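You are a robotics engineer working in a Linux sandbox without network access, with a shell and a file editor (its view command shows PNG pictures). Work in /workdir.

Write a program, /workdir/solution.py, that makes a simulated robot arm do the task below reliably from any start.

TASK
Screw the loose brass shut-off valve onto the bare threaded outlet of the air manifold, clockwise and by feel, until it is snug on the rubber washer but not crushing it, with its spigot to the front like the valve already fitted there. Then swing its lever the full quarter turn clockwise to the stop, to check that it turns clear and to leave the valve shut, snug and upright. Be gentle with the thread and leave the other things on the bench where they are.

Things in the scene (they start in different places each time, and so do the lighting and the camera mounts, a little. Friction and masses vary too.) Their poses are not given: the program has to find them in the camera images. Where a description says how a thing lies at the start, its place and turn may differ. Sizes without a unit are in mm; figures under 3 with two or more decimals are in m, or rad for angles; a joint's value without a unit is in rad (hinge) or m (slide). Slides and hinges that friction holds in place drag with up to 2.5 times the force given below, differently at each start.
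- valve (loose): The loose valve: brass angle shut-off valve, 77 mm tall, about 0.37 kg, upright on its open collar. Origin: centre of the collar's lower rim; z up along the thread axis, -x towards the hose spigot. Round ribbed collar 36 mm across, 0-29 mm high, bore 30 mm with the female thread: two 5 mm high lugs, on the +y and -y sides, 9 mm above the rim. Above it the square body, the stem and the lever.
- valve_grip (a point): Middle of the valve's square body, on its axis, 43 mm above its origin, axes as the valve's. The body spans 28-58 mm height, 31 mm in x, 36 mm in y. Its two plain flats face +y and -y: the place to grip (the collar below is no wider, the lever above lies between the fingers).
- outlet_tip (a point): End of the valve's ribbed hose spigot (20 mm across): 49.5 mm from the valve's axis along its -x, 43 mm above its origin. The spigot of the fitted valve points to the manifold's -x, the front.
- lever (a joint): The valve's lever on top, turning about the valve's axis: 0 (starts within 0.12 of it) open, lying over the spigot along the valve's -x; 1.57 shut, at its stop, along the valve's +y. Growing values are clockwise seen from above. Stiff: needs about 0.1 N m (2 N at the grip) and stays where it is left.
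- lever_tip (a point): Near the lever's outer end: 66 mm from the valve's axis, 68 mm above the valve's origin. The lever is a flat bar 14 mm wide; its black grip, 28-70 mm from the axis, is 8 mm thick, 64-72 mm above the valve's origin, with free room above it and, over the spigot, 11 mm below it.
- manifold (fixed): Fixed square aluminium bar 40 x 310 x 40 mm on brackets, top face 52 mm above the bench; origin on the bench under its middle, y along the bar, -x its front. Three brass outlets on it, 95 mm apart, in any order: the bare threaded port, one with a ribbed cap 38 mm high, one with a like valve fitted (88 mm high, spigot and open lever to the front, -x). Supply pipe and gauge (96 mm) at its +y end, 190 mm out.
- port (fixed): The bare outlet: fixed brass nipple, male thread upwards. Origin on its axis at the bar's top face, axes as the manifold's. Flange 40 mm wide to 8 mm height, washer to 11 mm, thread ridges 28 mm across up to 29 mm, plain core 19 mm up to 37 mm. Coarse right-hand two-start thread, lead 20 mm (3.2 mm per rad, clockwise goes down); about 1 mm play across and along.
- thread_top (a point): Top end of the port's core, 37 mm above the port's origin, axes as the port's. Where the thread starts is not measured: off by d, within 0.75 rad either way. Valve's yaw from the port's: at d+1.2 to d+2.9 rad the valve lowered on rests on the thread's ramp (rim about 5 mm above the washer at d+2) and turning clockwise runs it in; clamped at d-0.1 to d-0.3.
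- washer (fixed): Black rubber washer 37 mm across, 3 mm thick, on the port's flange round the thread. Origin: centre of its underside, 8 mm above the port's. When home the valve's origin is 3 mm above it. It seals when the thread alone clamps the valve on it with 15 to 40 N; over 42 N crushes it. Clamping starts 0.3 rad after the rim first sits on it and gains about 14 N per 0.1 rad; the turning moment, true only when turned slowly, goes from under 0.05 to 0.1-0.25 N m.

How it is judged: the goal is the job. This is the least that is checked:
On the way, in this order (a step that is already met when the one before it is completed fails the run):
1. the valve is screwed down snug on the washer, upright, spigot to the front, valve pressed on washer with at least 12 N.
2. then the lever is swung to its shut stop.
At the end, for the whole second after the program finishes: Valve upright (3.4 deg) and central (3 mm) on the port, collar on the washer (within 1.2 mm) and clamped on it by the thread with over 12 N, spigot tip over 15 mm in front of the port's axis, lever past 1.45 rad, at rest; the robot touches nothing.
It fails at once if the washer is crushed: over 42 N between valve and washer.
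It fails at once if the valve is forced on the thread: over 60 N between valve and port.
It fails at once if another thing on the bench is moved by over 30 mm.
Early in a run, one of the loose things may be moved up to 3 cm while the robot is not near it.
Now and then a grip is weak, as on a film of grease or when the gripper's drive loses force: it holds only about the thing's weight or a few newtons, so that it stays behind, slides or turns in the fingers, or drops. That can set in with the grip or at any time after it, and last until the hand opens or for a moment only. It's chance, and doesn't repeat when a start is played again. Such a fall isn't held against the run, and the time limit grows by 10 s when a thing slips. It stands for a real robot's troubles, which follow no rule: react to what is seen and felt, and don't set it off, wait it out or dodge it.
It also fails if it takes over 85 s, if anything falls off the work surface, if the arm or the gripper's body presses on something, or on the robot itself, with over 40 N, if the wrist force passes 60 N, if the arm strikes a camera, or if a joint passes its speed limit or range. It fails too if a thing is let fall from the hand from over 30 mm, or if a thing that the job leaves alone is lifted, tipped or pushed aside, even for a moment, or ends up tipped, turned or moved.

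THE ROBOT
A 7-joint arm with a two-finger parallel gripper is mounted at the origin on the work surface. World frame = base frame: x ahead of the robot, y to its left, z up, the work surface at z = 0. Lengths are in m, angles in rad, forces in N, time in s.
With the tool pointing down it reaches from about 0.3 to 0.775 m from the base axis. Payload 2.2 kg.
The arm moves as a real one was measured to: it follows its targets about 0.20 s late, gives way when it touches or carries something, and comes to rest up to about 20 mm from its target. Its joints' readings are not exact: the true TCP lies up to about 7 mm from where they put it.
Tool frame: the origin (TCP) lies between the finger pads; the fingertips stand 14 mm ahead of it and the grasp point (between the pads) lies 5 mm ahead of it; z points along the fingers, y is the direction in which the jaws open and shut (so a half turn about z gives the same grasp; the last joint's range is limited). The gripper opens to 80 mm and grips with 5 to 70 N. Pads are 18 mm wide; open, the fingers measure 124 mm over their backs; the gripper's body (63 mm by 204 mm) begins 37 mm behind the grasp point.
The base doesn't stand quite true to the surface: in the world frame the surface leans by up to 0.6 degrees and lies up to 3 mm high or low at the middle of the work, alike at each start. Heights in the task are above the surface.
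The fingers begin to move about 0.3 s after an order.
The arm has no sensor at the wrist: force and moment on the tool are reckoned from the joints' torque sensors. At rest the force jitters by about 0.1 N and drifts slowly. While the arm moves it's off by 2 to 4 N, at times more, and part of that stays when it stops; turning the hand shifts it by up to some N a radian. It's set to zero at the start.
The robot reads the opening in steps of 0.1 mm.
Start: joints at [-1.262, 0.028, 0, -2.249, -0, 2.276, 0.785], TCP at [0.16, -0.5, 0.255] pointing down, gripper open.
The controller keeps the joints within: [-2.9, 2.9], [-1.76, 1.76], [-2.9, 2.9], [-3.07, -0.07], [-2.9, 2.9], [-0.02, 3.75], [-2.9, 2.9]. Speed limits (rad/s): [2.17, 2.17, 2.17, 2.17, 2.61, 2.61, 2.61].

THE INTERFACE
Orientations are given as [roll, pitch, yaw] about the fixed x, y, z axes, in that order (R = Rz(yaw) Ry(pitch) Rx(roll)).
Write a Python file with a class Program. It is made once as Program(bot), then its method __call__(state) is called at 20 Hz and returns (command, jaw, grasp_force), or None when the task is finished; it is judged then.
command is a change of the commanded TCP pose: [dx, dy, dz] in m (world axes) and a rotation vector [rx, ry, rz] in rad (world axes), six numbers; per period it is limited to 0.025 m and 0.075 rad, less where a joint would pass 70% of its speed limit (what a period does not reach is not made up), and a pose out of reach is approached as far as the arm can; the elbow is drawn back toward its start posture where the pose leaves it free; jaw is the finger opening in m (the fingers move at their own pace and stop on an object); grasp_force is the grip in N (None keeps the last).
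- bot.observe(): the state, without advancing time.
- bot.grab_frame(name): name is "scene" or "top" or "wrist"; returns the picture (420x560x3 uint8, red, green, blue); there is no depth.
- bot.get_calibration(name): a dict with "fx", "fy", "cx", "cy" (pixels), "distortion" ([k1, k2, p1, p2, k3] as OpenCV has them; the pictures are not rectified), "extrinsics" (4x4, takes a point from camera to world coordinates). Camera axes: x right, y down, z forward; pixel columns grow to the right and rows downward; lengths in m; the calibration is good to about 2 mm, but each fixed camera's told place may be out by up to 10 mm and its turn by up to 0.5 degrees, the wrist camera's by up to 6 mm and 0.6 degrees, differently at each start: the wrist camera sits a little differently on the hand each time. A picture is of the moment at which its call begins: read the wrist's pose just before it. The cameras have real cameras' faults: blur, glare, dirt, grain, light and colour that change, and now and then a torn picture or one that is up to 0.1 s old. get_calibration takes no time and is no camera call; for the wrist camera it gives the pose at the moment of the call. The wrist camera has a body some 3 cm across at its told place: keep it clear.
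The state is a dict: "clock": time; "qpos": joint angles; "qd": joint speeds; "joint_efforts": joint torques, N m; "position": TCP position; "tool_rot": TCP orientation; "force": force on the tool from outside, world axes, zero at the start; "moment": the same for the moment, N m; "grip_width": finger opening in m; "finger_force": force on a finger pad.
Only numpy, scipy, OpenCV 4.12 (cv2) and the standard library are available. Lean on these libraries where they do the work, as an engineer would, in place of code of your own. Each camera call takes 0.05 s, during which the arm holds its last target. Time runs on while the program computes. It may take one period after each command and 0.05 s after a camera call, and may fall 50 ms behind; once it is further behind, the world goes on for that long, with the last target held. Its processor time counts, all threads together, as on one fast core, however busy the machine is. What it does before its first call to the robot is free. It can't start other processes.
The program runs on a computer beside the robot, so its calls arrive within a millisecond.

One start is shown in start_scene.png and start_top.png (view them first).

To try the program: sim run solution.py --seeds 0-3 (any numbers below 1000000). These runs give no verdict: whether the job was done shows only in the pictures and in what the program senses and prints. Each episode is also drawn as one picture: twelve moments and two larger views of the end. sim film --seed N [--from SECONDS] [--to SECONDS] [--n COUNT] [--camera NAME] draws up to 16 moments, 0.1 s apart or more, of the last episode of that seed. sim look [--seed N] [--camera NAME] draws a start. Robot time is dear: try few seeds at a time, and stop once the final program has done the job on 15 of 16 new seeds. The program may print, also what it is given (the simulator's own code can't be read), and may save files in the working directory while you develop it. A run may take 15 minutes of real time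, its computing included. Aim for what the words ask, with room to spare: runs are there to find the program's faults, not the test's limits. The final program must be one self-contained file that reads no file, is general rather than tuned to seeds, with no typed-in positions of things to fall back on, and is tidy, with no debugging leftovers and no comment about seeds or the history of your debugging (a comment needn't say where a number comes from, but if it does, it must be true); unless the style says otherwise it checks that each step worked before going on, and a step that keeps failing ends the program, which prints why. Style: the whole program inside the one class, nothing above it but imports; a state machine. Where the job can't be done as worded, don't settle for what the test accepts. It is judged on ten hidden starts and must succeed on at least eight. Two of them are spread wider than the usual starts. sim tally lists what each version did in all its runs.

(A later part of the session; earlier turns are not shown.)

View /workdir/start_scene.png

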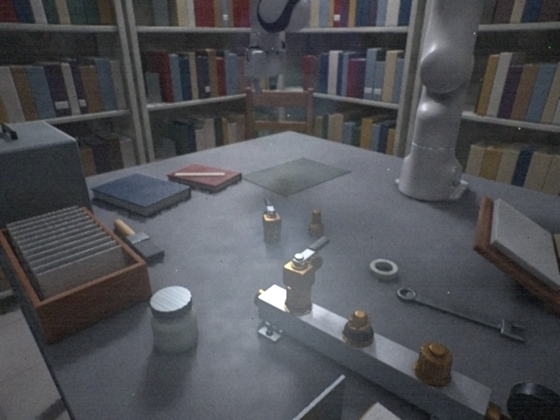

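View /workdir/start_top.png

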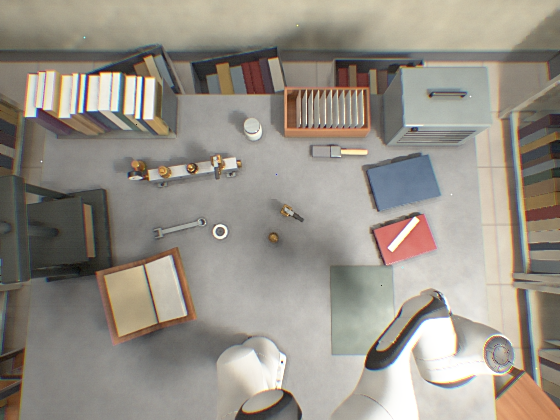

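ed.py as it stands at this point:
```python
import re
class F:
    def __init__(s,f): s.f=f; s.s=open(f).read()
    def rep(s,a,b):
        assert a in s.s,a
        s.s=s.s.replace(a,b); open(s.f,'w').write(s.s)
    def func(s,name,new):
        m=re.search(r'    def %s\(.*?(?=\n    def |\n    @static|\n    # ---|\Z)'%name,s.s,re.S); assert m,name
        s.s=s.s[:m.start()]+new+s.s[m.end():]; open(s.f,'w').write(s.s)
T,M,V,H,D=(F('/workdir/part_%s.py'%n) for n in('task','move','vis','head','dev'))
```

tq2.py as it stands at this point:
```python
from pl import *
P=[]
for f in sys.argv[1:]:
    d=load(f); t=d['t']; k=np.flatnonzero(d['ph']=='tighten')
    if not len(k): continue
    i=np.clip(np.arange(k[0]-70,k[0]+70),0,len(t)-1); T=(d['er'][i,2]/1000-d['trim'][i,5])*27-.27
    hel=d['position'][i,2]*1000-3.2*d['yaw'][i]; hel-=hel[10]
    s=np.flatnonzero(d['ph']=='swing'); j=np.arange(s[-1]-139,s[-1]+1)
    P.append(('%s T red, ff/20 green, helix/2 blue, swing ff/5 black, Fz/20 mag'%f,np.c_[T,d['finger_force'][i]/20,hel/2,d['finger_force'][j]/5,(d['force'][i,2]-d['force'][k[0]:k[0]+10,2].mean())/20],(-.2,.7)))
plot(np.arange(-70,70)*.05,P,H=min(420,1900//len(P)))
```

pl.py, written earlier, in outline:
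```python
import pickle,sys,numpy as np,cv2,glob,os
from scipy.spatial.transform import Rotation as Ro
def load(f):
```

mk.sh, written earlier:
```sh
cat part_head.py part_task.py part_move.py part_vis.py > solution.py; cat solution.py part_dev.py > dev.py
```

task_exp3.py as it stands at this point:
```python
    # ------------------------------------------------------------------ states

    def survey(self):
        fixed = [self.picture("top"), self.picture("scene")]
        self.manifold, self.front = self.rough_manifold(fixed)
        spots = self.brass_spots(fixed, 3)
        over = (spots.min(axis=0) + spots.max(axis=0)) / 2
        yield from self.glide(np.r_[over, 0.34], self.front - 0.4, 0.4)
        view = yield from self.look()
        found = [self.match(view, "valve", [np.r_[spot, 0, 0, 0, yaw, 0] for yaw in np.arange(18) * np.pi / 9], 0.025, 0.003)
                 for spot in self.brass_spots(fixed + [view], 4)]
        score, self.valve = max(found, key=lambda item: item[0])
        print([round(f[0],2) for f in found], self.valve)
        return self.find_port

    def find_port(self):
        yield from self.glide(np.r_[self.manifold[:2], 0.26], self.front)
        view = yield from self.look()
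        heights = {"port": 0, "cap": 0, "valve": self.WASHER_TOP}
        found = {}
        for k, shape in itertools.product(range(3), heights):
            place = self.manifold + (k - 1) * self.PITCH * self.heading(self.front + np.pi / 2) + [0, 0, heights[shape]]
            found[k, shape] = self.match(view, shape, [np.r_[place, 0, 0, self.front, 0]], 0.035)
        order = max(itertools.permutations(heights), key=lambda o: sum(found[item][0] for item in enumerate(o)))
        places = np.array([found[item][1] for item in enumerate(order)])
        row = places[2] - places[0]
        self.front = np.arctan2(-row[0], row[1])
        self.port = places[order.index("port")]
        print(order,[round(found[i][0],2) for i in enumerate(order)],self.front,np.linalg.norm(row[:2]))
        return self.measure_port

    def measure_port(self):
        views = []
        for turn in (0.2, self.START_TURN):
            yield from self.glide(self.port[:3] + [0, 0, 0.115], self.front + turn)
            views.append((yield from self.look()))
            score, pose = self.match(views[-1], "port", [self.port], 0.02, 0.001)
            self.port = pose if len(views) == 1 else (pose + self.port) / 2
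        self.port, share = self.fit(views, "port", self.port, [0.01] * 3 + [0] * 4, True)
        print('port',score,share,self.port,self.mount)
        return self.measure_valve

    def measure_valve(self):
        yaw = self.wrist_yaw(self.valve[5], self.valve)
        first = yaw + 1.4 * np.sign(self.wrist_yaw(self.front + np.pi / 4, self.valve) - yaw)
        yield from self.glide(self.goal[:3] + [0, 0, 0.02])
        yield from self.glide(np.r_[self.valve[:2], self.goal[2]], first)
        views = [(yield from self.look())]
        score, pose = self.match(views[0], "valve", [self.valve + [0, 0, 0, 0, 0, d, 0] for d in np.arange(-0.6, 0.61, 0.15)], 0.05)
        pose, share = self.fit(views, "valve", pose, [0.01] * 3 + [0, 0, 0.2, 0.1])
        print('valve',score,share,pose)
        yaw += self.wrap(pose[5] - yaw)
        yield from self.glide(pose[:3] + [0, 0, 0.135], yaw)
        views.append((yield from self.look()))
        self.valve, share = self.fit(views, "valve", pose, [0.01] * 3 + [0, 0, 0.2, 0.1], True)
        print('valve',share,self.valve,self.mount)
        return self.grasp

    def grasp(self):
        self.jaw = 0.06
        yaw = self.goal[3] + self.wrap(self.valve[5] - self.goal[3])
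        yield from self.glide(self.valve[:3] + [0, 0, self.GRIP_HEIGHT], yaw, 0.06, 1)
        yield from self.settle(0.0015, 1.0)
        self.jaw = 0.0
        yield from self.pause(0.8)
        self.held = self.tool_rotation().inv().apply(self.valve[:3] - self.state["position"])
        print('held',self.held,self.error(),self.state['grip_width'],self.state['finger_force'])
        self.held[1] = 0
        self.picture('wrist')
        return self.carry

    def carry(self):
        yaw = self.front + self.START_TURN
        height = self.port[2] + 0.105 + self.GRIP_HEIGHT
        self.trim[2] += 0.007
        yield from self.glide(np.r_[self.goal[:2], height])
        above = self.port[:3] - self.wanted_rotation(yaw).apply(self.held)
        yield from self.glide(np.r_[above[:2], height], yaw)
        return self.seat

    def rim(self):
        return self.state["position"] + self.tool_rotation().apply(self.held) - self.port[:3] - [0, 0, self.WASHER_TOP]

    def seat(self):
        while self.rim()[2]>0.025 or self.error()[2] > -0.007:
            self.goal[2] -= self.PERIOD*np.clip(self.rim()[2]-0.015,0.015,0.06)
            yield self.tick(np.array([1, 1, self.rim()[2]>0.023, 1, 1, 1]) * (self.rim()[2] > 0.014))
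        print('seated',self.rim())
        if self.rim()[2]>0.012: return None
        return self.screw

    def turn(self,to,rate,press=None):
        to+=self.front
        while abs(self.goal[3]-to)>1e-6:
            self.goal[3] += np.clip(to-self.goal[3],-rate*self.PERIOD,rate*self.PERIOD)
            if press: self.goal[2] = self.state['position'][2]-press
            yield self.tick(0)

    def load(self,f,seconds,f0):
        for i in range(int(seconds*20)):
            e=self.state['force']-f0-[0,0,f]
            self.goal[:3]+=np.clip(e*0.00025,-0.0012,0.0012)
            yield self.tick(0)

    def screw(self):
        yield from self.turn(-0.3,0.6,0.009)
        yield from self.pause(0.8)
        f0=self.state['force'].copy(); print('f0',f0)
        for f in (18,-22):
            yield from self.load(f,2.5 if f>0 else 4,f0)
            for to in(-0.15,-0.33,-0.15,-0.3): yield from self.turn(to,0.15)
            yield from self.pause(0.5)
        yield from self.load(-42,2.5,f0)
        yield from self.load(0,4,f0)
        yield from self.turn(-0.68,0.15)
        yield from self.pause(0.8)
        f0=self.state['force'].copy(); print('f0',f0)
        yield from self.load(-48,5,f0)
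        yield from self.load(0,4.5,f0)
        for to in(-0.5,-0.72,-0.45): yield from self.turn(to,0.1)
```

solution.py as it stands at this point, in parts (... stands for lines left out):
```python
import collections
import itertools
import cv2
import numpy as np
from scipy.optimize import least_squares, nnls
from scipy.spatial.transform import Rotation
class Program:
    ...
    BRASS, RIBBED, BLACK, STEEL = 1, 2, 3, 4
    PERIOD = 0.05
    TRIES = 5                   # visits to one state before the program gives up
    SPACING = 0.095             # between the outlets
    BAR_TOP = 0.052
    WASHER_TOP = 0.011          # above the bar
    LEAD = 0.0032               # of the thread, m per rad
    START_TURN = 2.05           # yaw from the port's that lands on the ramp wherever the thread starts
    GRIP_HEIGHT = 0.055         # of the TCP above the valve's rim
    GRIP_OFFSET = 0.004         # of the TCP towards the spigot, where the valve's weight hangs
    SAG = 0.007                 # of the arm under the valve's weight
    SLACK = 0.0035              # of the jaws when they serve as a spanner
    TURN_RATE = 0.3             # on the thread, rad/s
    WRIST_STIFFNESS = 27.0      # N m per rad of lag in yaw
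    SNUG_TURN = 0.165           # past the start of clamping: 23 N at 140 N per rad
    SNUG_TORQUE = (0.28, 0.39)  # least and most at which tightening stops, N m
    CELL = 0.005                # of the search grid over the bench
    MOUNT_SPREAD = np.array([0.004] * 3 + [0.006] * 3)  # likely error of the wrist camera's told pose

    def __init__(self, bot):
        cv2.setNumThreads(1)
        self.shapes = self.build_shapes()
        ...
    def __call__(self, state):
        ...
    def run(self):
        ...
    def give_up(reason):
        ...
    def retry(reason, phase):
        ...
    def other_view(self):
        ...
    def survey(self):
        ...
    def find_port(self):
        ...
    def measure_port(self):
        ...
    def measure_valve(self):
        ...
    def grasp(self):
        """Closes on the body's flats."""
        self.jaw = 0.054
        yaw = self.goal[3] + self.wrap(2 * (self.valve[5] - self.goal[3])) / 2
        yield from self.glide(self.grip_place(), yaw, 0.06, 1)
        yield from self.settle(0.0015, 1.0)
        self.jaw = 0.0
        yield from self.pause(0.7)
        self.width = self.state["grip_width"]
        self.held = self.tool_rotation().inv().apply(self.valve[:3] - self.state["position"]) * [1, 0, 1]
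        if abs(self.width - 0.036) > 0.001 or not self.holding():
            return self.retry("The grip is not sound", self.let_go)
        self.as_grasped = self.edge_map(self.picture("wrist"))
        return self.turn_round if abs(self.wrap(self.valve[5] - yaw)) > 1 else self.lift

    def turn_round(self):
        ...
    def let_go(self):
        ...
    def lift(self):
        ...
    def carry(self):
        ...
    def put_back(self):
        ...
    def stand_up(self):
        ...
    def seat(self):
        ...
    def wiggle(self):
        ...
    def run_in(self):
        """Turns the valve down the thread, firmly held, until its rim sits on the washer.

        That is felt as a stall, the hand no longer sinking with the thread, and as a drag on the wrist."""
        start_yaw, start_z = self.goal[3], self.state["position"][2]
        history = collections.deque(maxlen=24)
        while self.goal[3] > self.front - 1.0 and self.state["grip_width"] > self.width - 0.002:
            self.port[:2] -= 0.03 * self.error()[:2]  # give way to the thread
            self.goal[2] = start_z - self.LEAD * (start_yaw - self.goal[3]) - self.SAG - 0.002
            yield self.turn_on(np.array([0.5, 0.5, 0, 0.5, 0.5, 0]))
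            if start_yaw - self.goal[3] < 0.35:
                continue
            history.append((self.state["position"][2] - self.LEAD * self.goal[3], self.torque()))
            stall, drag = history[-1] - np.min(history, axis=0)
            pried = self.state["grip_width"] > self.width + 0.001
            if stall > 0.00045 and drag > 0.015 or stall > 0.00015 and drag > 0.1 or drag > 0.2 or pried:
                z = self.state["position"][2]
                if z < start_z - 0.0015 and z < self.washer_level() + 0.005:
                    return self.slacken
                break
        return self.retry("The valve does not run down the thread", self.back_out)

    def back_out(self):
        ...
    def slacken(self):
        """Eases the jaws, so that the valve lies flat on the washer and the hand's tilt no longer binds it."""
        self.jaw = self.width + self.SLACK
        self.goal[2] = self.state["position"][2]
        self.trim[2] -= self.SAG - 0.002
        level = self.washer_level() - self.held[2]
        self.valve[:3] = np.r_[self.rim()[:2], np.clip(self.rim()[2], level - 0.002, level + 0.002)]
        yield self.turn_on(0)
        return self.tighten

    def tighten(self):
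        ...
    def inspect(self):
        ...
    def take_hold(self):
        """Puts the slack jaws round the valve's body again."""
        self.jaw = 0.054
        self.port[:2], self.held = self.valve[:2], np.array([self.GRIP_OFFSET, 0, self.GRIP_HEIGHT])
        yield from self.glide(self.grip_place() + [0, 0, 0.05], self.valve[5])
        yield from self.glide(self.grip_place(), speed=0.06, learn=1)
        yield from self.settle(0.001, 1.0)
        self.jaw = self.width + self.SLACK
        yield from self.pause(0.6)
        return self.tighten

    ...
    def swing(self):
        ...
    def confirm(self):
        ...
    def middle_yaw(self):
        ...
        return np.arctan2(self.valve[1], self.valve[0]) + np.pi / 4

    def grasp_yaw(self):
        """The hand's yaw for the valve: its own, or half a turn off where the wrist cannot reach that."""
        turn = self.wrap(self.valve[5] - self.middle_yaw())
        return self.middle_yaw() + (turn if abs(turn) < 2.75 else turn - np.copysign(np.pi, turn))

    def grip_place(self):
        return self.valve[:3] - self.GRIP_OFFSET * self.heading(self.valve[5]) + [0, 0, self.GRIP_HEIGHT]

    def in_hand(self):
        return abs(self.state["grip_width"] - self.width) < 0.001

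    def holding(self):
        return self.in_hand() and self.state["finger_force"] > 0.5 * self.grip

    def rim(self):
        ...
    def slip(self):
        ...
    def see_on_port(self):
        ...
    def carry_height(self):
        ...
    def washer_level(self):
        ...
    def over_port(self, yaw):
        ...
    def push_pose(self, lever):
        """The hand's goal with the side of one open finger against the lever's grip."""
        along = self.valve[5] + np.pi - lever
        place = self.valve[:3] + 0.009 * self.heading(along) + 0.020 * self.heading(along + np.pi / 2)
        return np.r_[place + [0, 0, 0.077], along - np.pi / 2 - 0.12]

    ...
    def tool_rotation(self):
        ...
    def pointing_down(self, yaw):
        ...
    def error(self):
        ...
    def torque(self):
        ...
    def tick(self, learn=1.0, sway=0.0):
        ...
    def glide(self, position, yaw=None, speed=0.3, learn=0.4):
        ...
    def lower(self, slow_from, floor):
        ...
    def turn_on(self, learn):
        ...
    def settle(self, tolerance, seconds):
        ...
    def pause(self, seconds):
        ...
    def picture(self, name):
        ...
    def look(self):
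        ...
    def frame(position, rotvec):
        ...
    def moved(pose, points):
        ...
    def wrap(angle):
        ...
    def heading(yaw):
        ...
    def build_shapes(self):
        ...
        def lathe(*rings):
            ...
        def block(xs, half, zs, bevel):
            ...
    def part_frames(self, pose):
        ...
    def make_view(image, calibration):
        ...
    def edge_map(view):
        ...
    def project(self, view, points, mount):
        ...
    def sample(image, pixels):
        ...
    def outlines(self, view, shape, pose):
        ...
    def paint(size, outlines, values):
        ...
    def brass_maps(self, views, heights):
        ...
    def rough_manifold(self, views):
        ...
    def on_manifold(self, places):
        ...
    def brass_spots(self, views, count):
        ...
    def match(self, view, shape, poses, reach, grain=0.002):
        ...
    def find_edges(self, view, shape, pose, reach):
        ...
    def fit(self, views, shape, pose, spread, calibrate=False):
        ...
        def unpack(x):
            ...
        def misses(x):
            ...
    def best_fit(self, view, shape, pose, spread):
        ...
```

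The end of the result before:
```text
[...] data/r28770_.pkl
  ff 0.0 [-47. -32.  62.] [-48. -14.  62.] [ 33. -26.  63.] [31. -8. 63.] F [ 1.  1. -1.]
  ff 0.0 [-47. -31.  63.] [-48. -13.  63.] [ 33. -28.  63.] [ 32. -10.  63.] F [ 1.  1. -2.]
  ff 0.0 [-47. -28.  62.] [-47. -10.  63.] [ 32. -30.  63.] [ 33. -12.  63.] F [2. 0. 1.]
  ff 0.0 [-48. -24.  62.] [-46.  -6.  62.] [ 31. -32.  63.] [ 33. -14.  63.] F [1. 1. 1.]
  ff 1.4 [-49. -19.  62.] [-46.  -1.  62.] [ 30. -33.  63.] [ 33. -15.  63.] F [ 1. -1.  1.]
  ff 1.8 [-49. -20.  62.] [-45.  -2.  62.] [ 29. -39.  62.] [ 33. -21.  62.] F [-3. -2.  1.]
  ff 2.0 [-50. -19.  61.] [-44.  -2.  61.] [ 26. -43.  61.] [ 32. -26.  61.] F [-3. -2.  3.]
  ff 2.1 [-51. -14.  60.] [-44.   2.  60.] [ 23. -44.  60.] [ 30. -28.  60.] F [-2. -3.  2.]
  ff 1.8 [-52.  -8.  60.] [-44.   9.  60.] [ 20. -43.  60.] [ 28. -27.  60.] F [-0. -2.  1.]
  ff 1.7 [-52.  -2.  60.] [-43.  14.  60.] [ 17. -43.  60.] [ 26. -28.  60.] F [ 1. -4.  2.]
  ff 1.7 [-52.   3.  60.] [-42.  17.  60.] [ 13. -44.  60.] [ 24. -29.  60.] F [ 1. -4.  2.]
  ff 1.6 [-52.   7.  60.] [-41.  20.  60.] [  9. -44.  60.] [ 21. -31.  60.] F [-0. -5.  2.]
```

```bash
cd /workdir && python3 - <<'E'
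from ed import *
H.rep("    GRIP_OFFSET = 0.004         # of the TCP towards the spigot, where the valve's weight hangs\n","")
H.rep("(0.28, 0.39)","(0.32, 0.39)")
T.rep('''    def grip_place(self):
        return self.valve[:3] - self.GRIP_OFFSET * self.heading(self.valve[5]) + [0, 0, self.GRIP_HEIGHT]

''','')
T.rep("self.glide(self.grip_place(), yaw, 0.06, 1)","self.glide(self.valve[:3] + [0, 0, self.GRIP_HEIGHT], yaw, 0.06, 1)")
T.rep("np.array([self.GRIP_OFFSET, 0, self.GRIP_HEIGHT])","np.array([0, 0, self.GRIP_HEIGHT])")
T.rep("self.grip_place() + [0, 0, 0.05], self.valve[5]","self.valve[:3] + [0, 0, 0.105], self.valve[5]")
T.rep("self.glide(self.grip_place(), speed","self.glide(self.valve[:3] + self.held, speed")
T.rep("(start_yaw - self.goal[3]) - self.SAG - 0.002","(start_yaw - self.goal[3]) - self.SAG")
T.rep("self.trim[2] -= self.SAG - 0.002","self.trim[2] -= 0.5 * self.SAG")
T.rep("0.009 * self.heading(along)","0.014 * self.heading(along)")
T.rep("[0, 0, 0.077]","[0, 0, 0.0785]")
T.rep('''with the side of one open finger against the lever's grip.''','''with the side of one open finger against the lever's grip, beyond the spigot's end.''')
E
sh mk.sh; python3 -m pyflakes solution.py; awk 'length>120' solution.py; sim run dev.py --seeds 102,103,105,5 > out.txt; grep -E "seed|peaks|log|Done|fit fitted|run_in|wiggle|tighten|turn_round|going" out.txt; python3 tq2.py $(grep -o 'data/r.*pkl' out.txt)
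```

View /workdir/m.png

```text
seed 102: ran (50.16 s, 1.66 s of it while the program computed)
  peaks (forces smoothed over 0.04 s; joint_speed as a share of its limit): {'wrist_N': 7.76, 'joint_speed': 0.5}
    log data/r21170_.pkl
    [27.9] run_in ('rim 3.8 yaw 2.04', array([0.6614, 0.2599, 0.0603]), array([0.6609, 0.2607]))
    [33.5] tighten 
       fit fitted 1 0.7 [ 0.6573  0.262   0.0578  0.      0.     -0.0718  0.019 ]
       fit fitted 1 0.68 [ 0.6616  0.263   0.0607  0.      0.     -0.063   1.5629]
    Done: snug at 0.36 N m, spigot +0.05 rad from the front, lever at 1.56 rad.
seed 103: ran (59.28 s, 1.13 s of it while the program computed)
  peaks (forces smoothed over 0.04 s; joint_speed as a share of its limit): {'wrist_N': 5.56, 'joint_speed': 0.51}
    log data/r21167_.pkl
    [18.6] turn_round 
    [38.1] run_in ('rim 4.6 yaw 2.03', array([0.64  , 0.1303, 0.0674]), array([0.6394, 0.1305]))
    [42.5] tighten 
       fit fitted 1 0.8 [0.6386 0.1305 0.0628 0.     0.     0.5268 0.022 ]
       fit fitted 1 0.74 [0.6393 0.1304 0.0635 0.     0.     0.5269 1.5785]
    Done: snug at 0.34 N m, spigot +0.41 rad from the front, lever at 1.58 rad.
seed 105: ran (60.32 s, 1.17 s of it while the program computed)
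  peaks (forces smoothed over 0.04 s; joint_speed as a share of its limit): {'wrist_N': 6.18, 'joint_speed': 0.53}
    log data/r21166_.pkl
    [19.0] turn_round 
    [37.9] run_in ('rim 7.1 yaw 2.03', array([ 0.6729, -0.0799,  0.0705]), array([ 0.673 , -0.0798]))
    [43.7] tighten 
       fit fitted 1 0.78 [ 0.672  -0.0792  0.0642  0.      0.      0.0238  0.0994]
       fit fitted 1 0.76 [ 0.6731 -0.0798  0.0653  0.      0.      0.0167  1.5688]
    Done: snug at 0.33 N m, spigot +0.03 rad from the front, lever at 1.57 rad.
seed 5: ran (55.05 s, 1.75 s of it while the program computed)
  peaks (forces smoothed over 0.04 s; joint_speed as a share of its limit): {'wrist_N': 5.34, 'joint_speed': 0.5}
    log data/r21168_.pkl
    [28.9] wiggle ('rim 16.8 yaw 2.05', array([0.5721, 0.1973, 0.0764]), array([0.5715, 0.1971]))
    [31.2] run_in ('rim 6.5 yaw 2.04', array([0.5704, 0.1942, 0.0661]), array([0.5704, 0.1944]))
    [38.6] tighten 
       fit fitted 1 0.6 [ 0.571   0.1972  0.0613  0.      0.     -0.6051  0.0307]
       fit fitted 1 0.36 [ 0.5724  0.1965  0.0593  0.      0.     -0.6014  0.0644]
       fit fitted 1 0.53 [ 0.5688  0.1967  0.0584  0.      0.     -0.4861  0.1645]
       fit fitted 1 0.35 [ 0.5709  0.1979  0.0593  0.      0.     -0.5901  0.1187]
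       fit fitted 1 0.56 [ 0.571   0.1941  0.0569  0.      0.     -0.4771  0.1796]
       fit fitted 1 0.6 [ 0.5713  0.1957  0.0614  0.      0.     -0.6071  1.5517]
       fit fitted 1 0.33 [ 0.5746  0.1937  0.0619  0.      0.     -0.6144  1.5322]
       fit fitted 1 0.59 [ 0.5705  0.1961  0.0611  0.      0.     -0.603   1.5729]
       fit fitted 1 0.57 [ 0.5719  0.1963  0.0627  0.      0.     -0.5961  1.5673]
       fit fitted 1 0.25 [ 0.5708  0.1934  0.0562  0.      0.     -0.5613  1.5531]
    Done: snug at 0.34 N m, spigot -0.48 rad from the front, lever at 1.55 rad.
seed 5 drawn, picture: /workdir/pics/film_46_5.png
seed 102 drawn, picture: /workdir/pics/film_46_102.png
seed 103 drawn, picture: /workdir/pics/film_46_103.png
seed 105 drawn, picture: /workdir/pics/film_46_105.png
```

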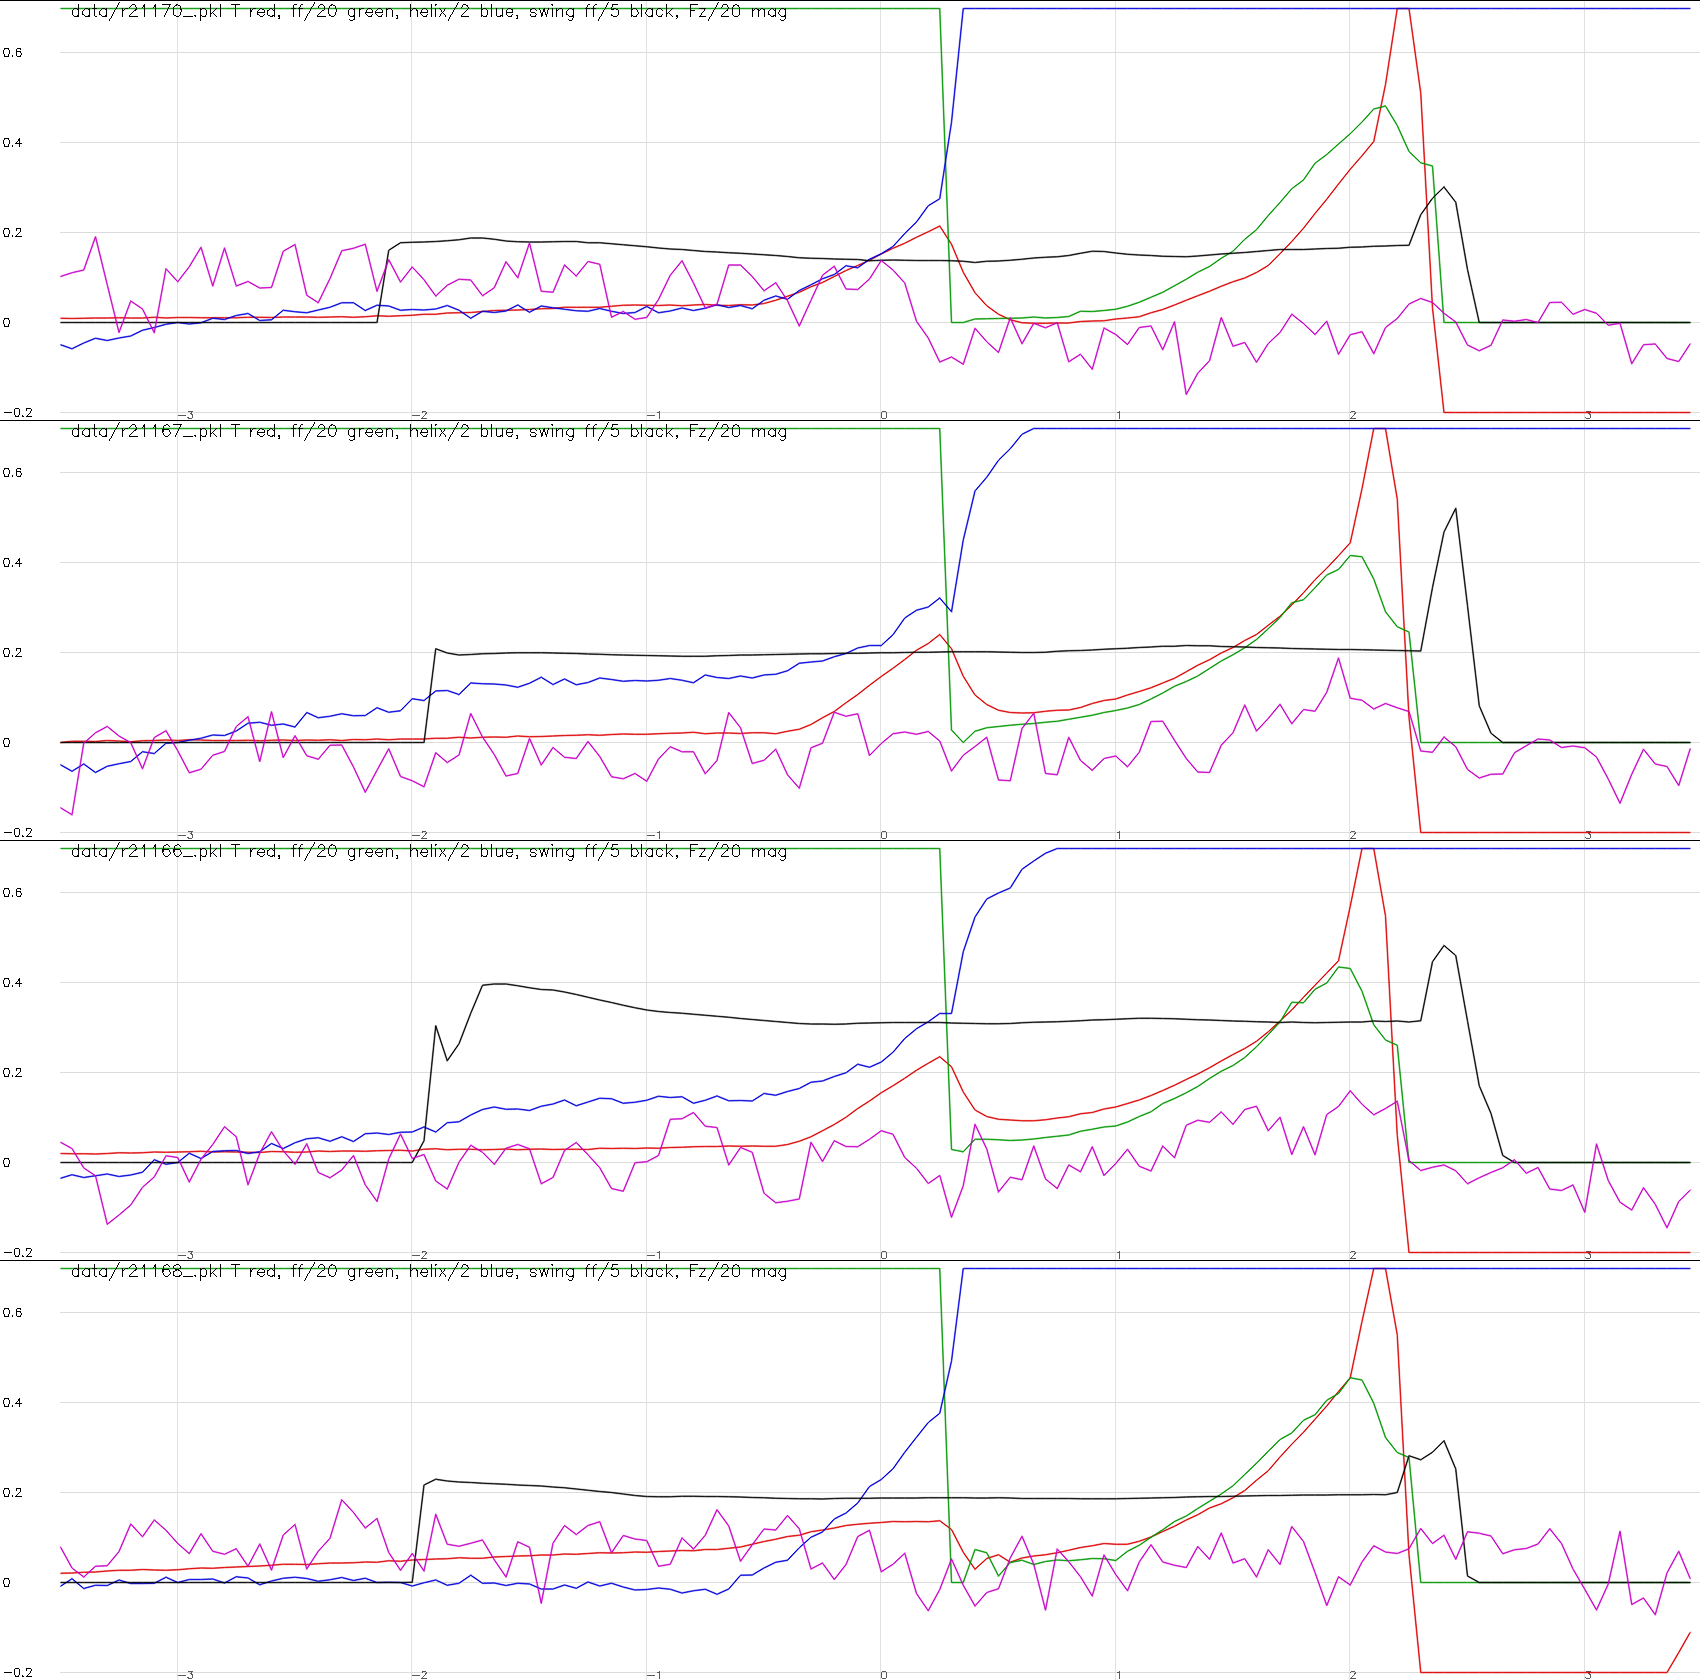

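```bash
cd /workdir && grep -n -A75 "def run_in\|def screw" task_exp3.py | tail -90; diff <(tail -60 task_exp2.py) <(tail -60 task_exp3.py) | head -70
```

```text
105:    def screw(self):
106-        yield from self.turn(-0.3,0.6,0.009)
107-        yield from self.pause(0.8)
108-        f0=self.state['force'].copy(); print('f0',f0)
109-        for f in (18,-22):
110-            yield from self.load(f,2.5 if f>0 else 4,f0)
111-            for to in(-0.15,-0.33,-0.15,-0.3): yield from self.turn(to,0.15)
112-            yield from self.pause(0.5)
113-        yield from self.load(-42,2.5,f0)
114-        yield from self.load(0,4,f0)
115-        yield from self.turn(-0.68,0.15)
116-        yield from self.pause(0.8)
117-        f0=self.state['force'].copy(); print('f0',f0)
118-        yield from self.load(-48,5,f0)
119-        yield from self.load(0,4.5,f0)
120-        for to in(-0.5,-0.72,-0.45): yield from self.turn(to,0.1)
0a1,14
>         yaw = self.goal[3] + self.wrap(self.valve[5] - self.goal[3])
>         yield from self.glide(self.valve[:3] + [0, 0, self.GRIP_HEIGHT], yaw, 0.06, 1)
>         yield from self.settle(0.0015, 1.0)
>         self.jaw = 0.0
>         yield from self.pause(0.8)
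>         self.held = self.tool_rotation().inv().apply(self.valve[:3] - self.state["position"])
>         print('held',self.held,self.error(),self.state['grip_width'],self.state['finger_force'])
>         self.held[1] = 0
>         self.picture('wrist')
>         return self.carry
> 
>     def carry(self):
>         yaw = self.front + self.START_TURN
>         height = self.port[2] + 0.105 + self.GRIP_HEIGHT
18c32
<     def turn(self,to,rate,press=0.009):
---
>     def turn(self,to,rate,press=None):
22,23c36,43
<             self.goal[2] = self.state['position'][2]-press
<             yield self.tick(np.array([0,0,0,.3,.3,0]))
---
>             if press: self.goal[2] = self.state['position'][2]-press
>             yield self.tick(0)
> 
>     def load(self,f,seconds,f0):
>         for i in range(int(seconds*20)):
>             e=self.state['force']-f0-[0,0,f]
>             self.goal[:3]+=np.clip(e*0.00025,-0.0012,0.0012)
>             yield self.tick(0)
26,60c46,60
<         yield from self.turn(0.3,0.7)
<         yield from self.turn(-0.72,0.15)
<         yield from self.turn(0.05,0.15)
<         yield from self.turn(-0.3,0.3)
<         yield from self.turn(-0.65,0.06)
<         yield from self.turn(-0.45,0.06)
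<         yield from self.turn(-0.2,0.3)
<         yield from self.turn(-0.45,0.15,0.025)
<         yield from self.turn(-0.62,0.15)
<         yield from self.pause(0.5)
<         self.picture('wrist')
<         self.jaw=0.08
<         yield from self.pause(0.6)
<         return self.swing
< 
<     def swing(self):
<         yaw=self.goal[3]
<         home=self.port[:3]+[0,0,self.WASHER_TOP]
<         self.trim[2]-=0.007
<         yield from self.glide(home+[0,0,0.105])
<         yield from self.glide(home+[0,0,0.105],yaw+2.25)
<         view=yield from self.look()
<         pose,share=self.fit([view],'valve',np.r_[home,0,0,yaw,self.valve[6]],[.003,.003,.003,0,0,.1,.1]); print(pose,share,yaw)
<         yield from self.glide(home+[0,0,0.074],None,0.05,1)
<         for to in (1.3,1.62):
<             end=pose[5]+1.97-to
<             while self.goal[3]>end:
<                 self.goal[3]-=(0.4 if to<1.4 else 0.15)*self.PERIOD
<                 yield self.tick(np.array([1,1,1,1,1,0]))
<             view=yield from self.look()
<             p,share=self.fit([view],'valve',np.r_[pose[:6],min(to,1.57)],[.003,.003,.003,0,0,.1,.1]); print(p,share,self.state['tool_rot'],self.error())
<         yield from self.glide(home+[0,0,0.074],self.goal[3]+0.3)
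<         yield from self.glide(home+[0,0,0.13])
<         view=yield from self.look()
<         p,share=self.fit([view],'valve',p,[.003,.003,.003,0,0,.1,.1]); print(p,share)
---
>         yield from self.turn(-0.3,0.6,0.009)
>         yield from self.pause(0.8)
```

```bash
cd /workdir && md5sum solution.py; sim run solution.py --seeds 0,200-202 | tee f1.txt
```

```text
f5093c9fc696c9221dfa53b57300a278  solution.py
seed 0: ran (51.68 s, 1.48 s of it while the program computed)
  peaks (forces smoothed over 0.04 s; joint_speed as a share of its limit): {'wrist_N': 5.63, 'joint_speed': 0.49}
  printed:
    Done: snug at 0.36 N m, spigot -0.67 rad from the front, lever at 1.53 rad.
seed 200: ran (59.17 s, 1.27 s of it while the program computed)
  peaks (forces smoothed over 0.04 s; joint_speed as a share of its limit): {'wrist_N': 6.21, 'joint_speed': 0.54}
  printed:
    Done: snug at 0.37 N m, spigot -0.26 rad from the front, lever at 1.57 rad.
seed 201: ran (53.53 s, 1.18 s of it while the program computed)
  peaks (forces smoothed over 0.04 s; joint_speed as a share of its limit): {'wrist_N': 5.7, 'joint_speed': 0.5}
  printed:
    Done: snug at 0.34 N m, spigot -0.79 rad from the front, lever at 1.56 rad.
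seed 202: ran (51.0 s, 1.5 s of it while the program computed)
  peaks (forces smoothed over 0.04 s; joint_speed as a share of its limit): {'wrist_N': 5.56, 'joint_speed': 0.51}
  printed:
    Done: snug at 0.35 N m, spigot +0.14 rad from the front, lever at 1.56 rad.
seed 0 drawn, picture: /workdir/pics/film_50_0.png
seed 200 drawn, picture: /workdir/pics/film_50_200.png
seed 201 drawn, picture: /workdir/pics/film_50_201.png
seed 202 drawn, picture: /workdir/pics/film_50_202.png
4 run
```

```bash
cd /workdir && cat dev.py - > inj1.py <<'E'

_Q = Program
class Program(_Q):
    def load(s, f, seconds, rate=0.0, note=None):
        s.note = note
        for i in range(int(seconds * 20)):
            e = s.state['force'] - s.f0 - [0, 0, f]
            s.goal[:3] += np.clip(e * 0.00022, -0.0012, 0.0012)
            s.goal[3] += rate * s.PERIOD
            yield s.tick(np.array([0, 0, 0, .15, .15, 0]))
    def swing(s):
        print('vision yaw', s.valve[5])
        yield from s.take_hold()
        s.f0 = s.state['force'].copy(); s.jaw = 0; s.grip = 70.0
        s.note = 'close'; yield from s.pause(0.7)
        yield from s.load(17, 2.0, 0, 'c_down')
        yield from s.load(-24, 3.5, 0, 'c_up')
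        yield from s.load(-24, 3.0, 0.15, 'unscrew')
        yield from s.load(-24, 0.8, 0, 'f_up')
        yield from s.load(17, 3.5, 0, 'f_down')
        yield from s.load(-24, 3.5, 0, 'f_up2')
        s._save()
E
sim run inj1.py --seeds 5,103,102 > o1.txt; grep -E "seed|peaks|log|vision|going" o1.txt
cat > gap.py <<'E'
from pl import *
P=[]
for f in sys.argv[1:]:
    d=load(f); n=np.array([str(l['note']) for l in d['log']]); k=np.flatnonzero(n=='close')[-1]; i=np.arange(k,len(n))
    z=(d['position']+d['R'].apply([0,0,.045]))[:,2]*1000; z-=z[k]; F=d['force']-d['attrs']['f0']; y=d['yaw']-d['yaw'][k]
    print(f,'hand yaw',d['tool_rot'][k,2])
    for s in('c_down','c_up','f_up','f_down','f_up2'):
        j=np.flatnonzero(n==s)[-8:]
        if len(j): print('  ',s,'z %.3f yaw %.3f'%(z[j].mean(),y[j].mean()),F[j].mean(0),'tilt',d['er'][j,:2].mean(0))
    i=np.clip(np.arange(k,k+330),0,len(n)-1)
    P.append(('z red, 3.183 yaw green, Fz/20 blue, T black, tilt/10',np.c_[z[i],3.183*y[i],F[i,2]/20,d['er'][i,2]*.027,d['er'][i,:2]/10],(-1.5,2)))
plot(np.arange(330)*.05,P,H=550)
E
python3 gap.py $(grep -o 'data/r.*pkl' o1.txt)
```

View /workdir/m.png

```text
seed 5: ran (68.12 s, 1.42 s of it while the program computed)
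  peaks (forces smoothed over 0.04 s; joint_speed as a share of its limit): {'wrist_N': 21.28, 'joint_speed': 0.5}
    log data/r10061_.pkl
    vision yaw -0.6082045008438394
seed 103: ran (72.94 s, 1.34 s of it while the program computed)
  peaks (forces smoothed over 0.04 s; joint_speed as a share of its limit): {'wrist_N': 25.67, 'joint_speed': 0.51}
    log data/r10062_.pkl
    vision yaw 0.5274030013838741
seed 102: ran (63.58 s, 1.78 s of it while the program computed)
  peaks (forces smoothed over 0.04 s; joint_speed as a share of its limit): {'wrist_N': 26.26, 'joint_speed': 0.5}
    log data/r10060_.pkl
    vision yaw -0.07169312749445123
seed 5 drawn, picture: /workdir/pics/film_53_5.png
seed 102 drawn, picture: /workdir/pics/film_53_102.png
seed 103 drawn, picture: /workdir/pics/film_53_103.png
data/r10061_.pkl hand yaw -0.6103865510215414
   c_down z -0.503 yaw 0.000 [-1.341 -0.713 15.582] tilt [  5.576 -10.276]
   c_up z 0.740 yaw 0.002 [  0.397   0.089 -22.974] tilt [-8.759 25.462]
   f_up z 1.702 yaw 0.428 [ -0.476   0.624 -24.291] tilt [-4.622 24.087]
   f_down z 0.099 yaw 0.430 [-0.916 -1.23  14.668] tilt [ 13.881 -33.174]
   f_up2 z 1.672 yaw 0.432 [  0.482  -0.11  -23.77 ] tilt [-9.284 18.035]
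data/r10062_.pkl hand yaw 0.5290479365830467
   c_down z -0.462 yaw -0.001 [ 0.302  0.375 16.455] tilt [  2.366 -13.858]
   c_up z 0.859 yaw -0.000 [  0.194  -0.28  -22.843] tilt [-4.862 24.374]
   f_up z 1.892 yaw 0.426 [ -0.726   0.578 -24.561] tilt [-1.404 28.476]
   f_down z -0.085 yaw 0.430 [-2.325 -0.181 14.988] tilt [  8.857 -27.106]
   f_up2 z 2.002 yaw 0.432 [ -0.056   0.45  -22.261] tilt [-7.121 23.708]
data/r10060_.pkl hand yaw -0.07150528665309541
   c_down z -0.561 yaw -0.000 [ 0.276 -0.092 16.354] tilt [  3.716 -15.045]
   c_up z 1.033 yaw 0.001 [  0.649  -0.374 -21.843] tilt [-9.016 24.473]
   f_up z 2.138 yaw 0.426 [ -0.252   0.315 -24.087] tilt [-8.793 24.478]
   f_down z -0.032 yaw 0.431 [-2.12  -1.334 12.851] tilt [ 11.463 -23.955]
   f_up2 z 2.012 yaw 0.433 [  0.396  -0.798 -22.923] tilt [-10.732  18.074]
```

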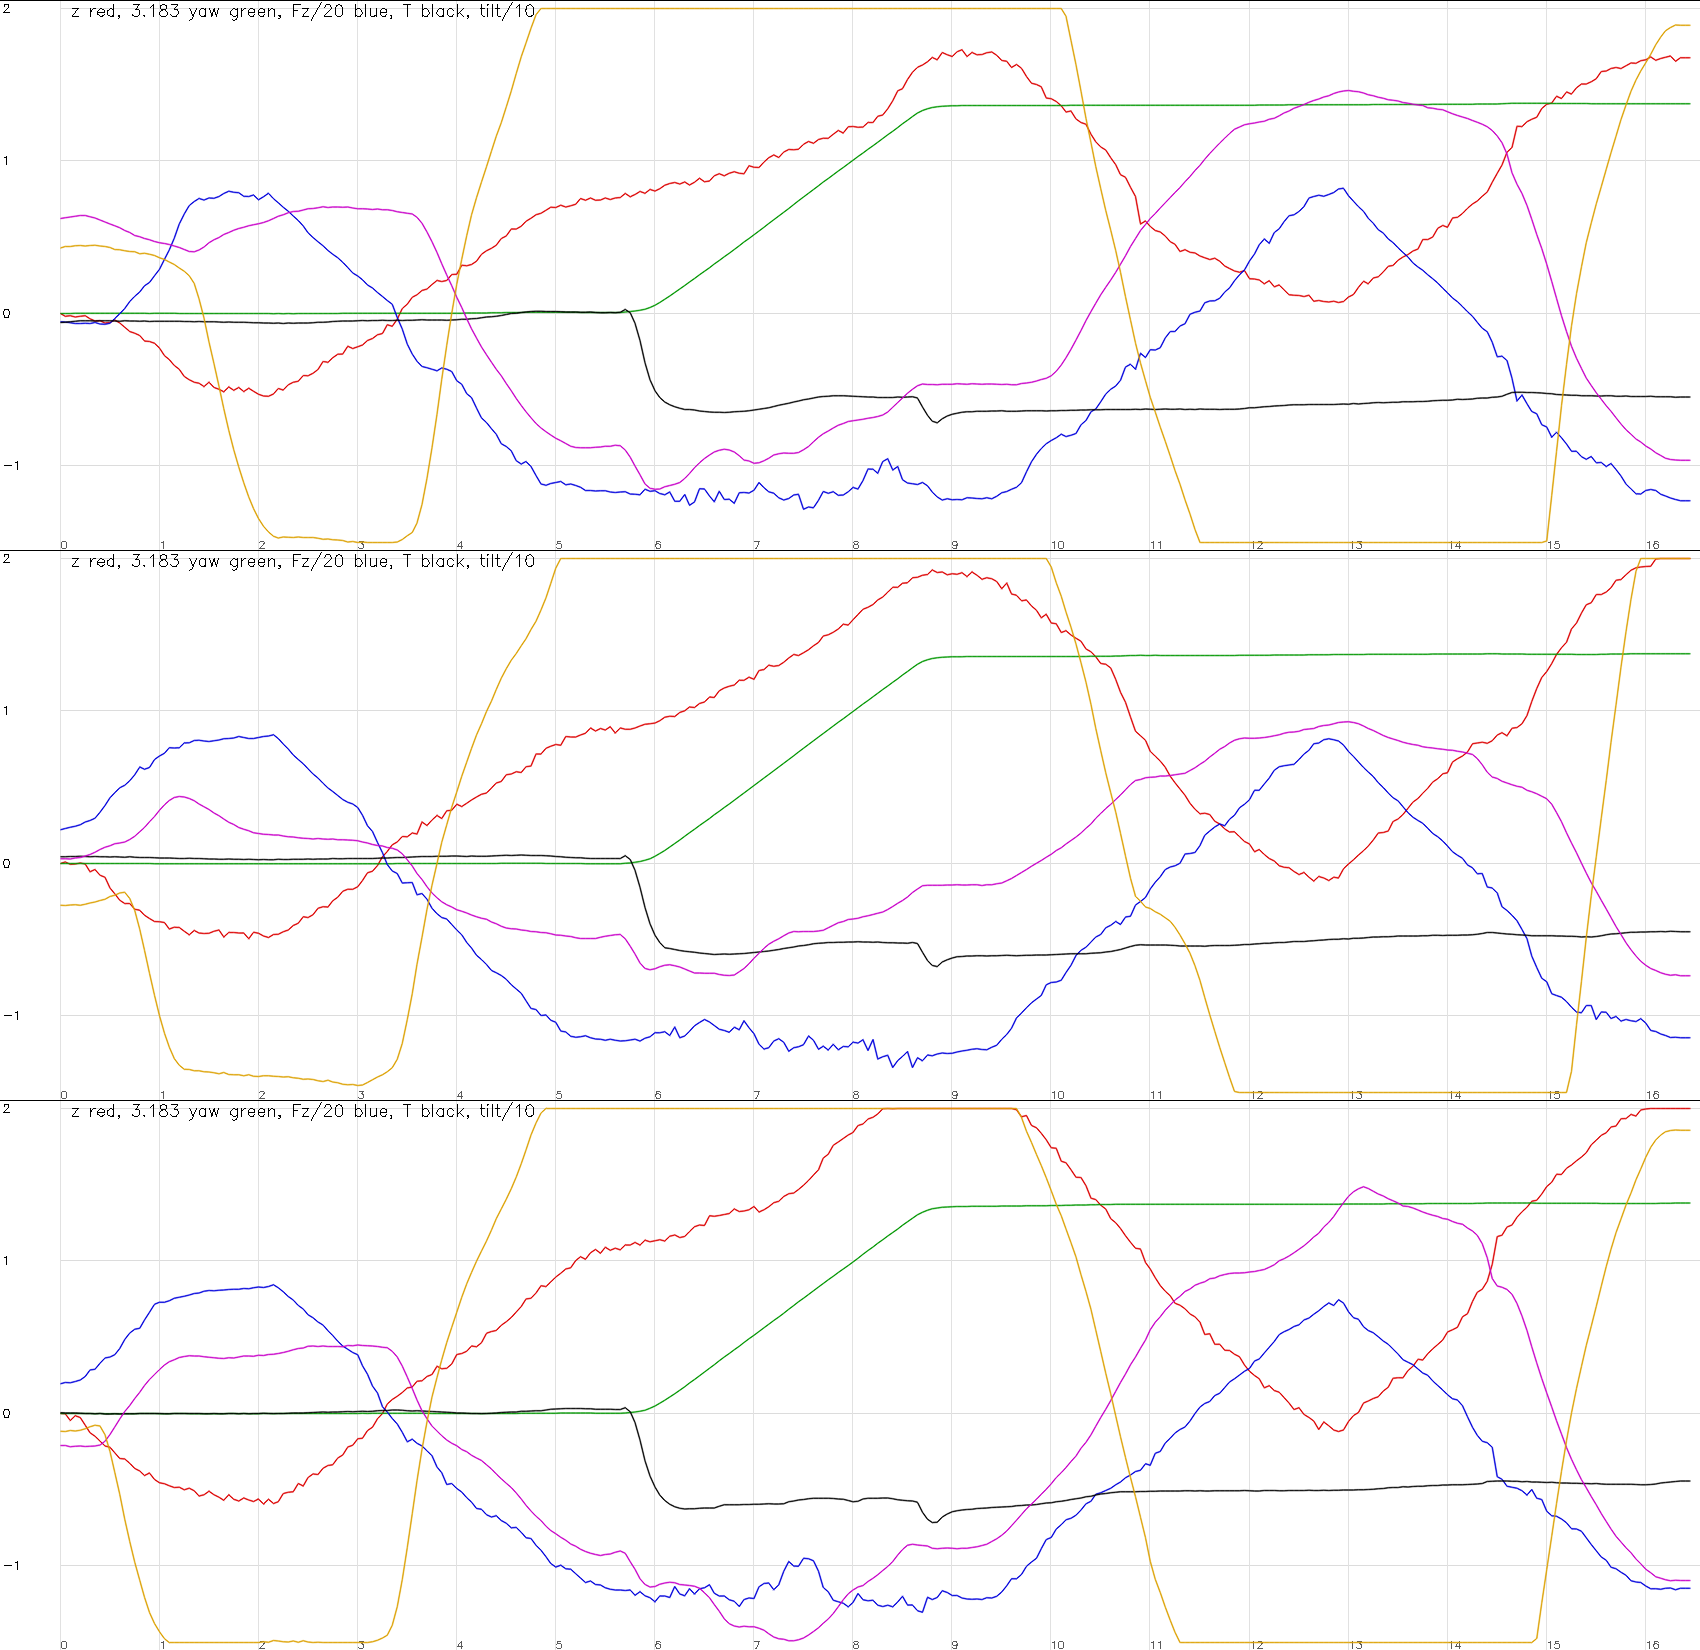

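```bash
cd /workdir && ls -lt data | tail -16; python3 - <<'E'
from pl import *
for f in sorted(glob.glob('data/r[0-9]_*.pkl')):
    try:
        d=load(f); print(f,d['t'][-1],sorted(set(d['ph'])),abs(d['force'][:,2]).max())
    except Exception as e: print(f,repr(e))
E
```

```text
-rw-r--r-- 1 agent agent 10054406 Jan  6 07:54 r9554_.pkl
-rw-r--r-- 1 agent agent 11593560 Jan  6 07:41 r32615_.pkl
-rw-r--r-- 1 agent agent 10012448 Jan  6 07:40 r32614_.pkl
-rw-r--r-- 1 agent agent 11514597 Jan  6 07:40 r32613_.pkl
-rw-r--r-- 1 agent agent  9954962 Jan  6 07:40 r32616_.pkl
-rw-r--r-- 1 agent agent 11439815 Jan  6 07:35 r8_24663.pkl
-rw-r--r-- 1 agent agent  9587648 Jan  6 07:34 r8_24659.pkl
-rw-r--r-- 1 agent agent  8195124 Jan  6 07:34 r10_24660.pkl
-rw-r--r-- 1 agent agent  7602144 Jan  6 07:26 r7_22958.pkl
-rw-r--r-- 1 agent agent 10947882 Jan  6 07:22 r6_20462.pkl
-rw-r--r-- 1 agent agent 11051655 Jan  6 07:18 r5_17195.pkl
-rw-r--r-- 1 agent agent 11069314 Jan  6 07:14 r4_14703.pkl
-rw-r--r-- 1 agent agent  9186130 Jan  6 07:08 r3_12502.pkl
-rw-r--r-- 1 agent agent  7498607 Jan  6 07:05 r2_10242.pkl
-rw-r--r-- 1 agent agent  6678071 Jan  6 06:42 p1_1.pkl
-rw-r--r-- 1 agent agent  6557114 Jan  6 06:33 p0_0.pkl
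data/r2_10242.pkl 27.4917 [np.str_('carry'), np.str_('end'), np.str_('find_port'), np.str_('grasp'), np.str_('measure_port'), np.str_('measure_valve'), np.str_('seat'), np.str_('survey')] 8.610172752538098
data/r3_12502.pkl 43.9083 [np.str_('carry'), np.str_('end'), np.str_('find_port'), np.str_('grasp'), np.str_('measure_port'), np.str_('measure_valve'), np.str_('screw'), np.str_('seat'), np.str_('survey')] 8.387121686004487
data/r4_14703.pkl 71.6667 [np.str_('carry'), np.str_('end'), np.str_('find_port'), np.str_('grasp'), np.str_('measure_port'), np.str_('measure_valve'), np.str_('screw'), np.str_('seat'), np.str_('survey'), np.str_('swing')] 14.077766727358732
data/r5_17195.pkl 70.9333 [np.str_('carry'), np.str_('end'), np.str_('find_port'), np.str_('grasp'), np.str_('measure_port'), np.str_('measure_valve'), np.str_('screw'), np.str_('seat'), np.str_('survey')] 9.046952492779122
data/r6_20462.pkl 64.8 [np.str_('carry'), np.str_('end'), np.str_('find_port'), np.str_('grasp'), np.str_('measure_port'), np.str_('measure_valve'), np.str_('screw'), np.str_('seat'), np.str_('survey')] 7.7252891330871805
data/r7_22958.pkl 74.725 [np.str_('carry'), np.str_('end'), np.str_('find_port'), np.str_('grasp'), np.str_('measure_port'), np.str_('measure_valve'), np.str_('screw'), np.str_('seat'), np.str_('survey')] 43.559811318349155
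data/r8_24659.pkl 26.4 [np.str_('end'), np.str_('find_port'), np.str_('measure_port'), np.str_('measure_valve'), np.str_('survey')] 3.203325154897132
data/r8_24663.pkl 51.7083 [np.str_('carry'), np.str_('end'), np.str_('find_port'), np.str_('grasp'), np.str_('inspect'), np.str_('lift'), np.str_('measure_port'), np.str_('measure_valve'), np.str_('run_in'), np.str_('seat'), np.str_('survey'), np.str_('swing'), np.str_('tighten')] 7.443291319596744
```

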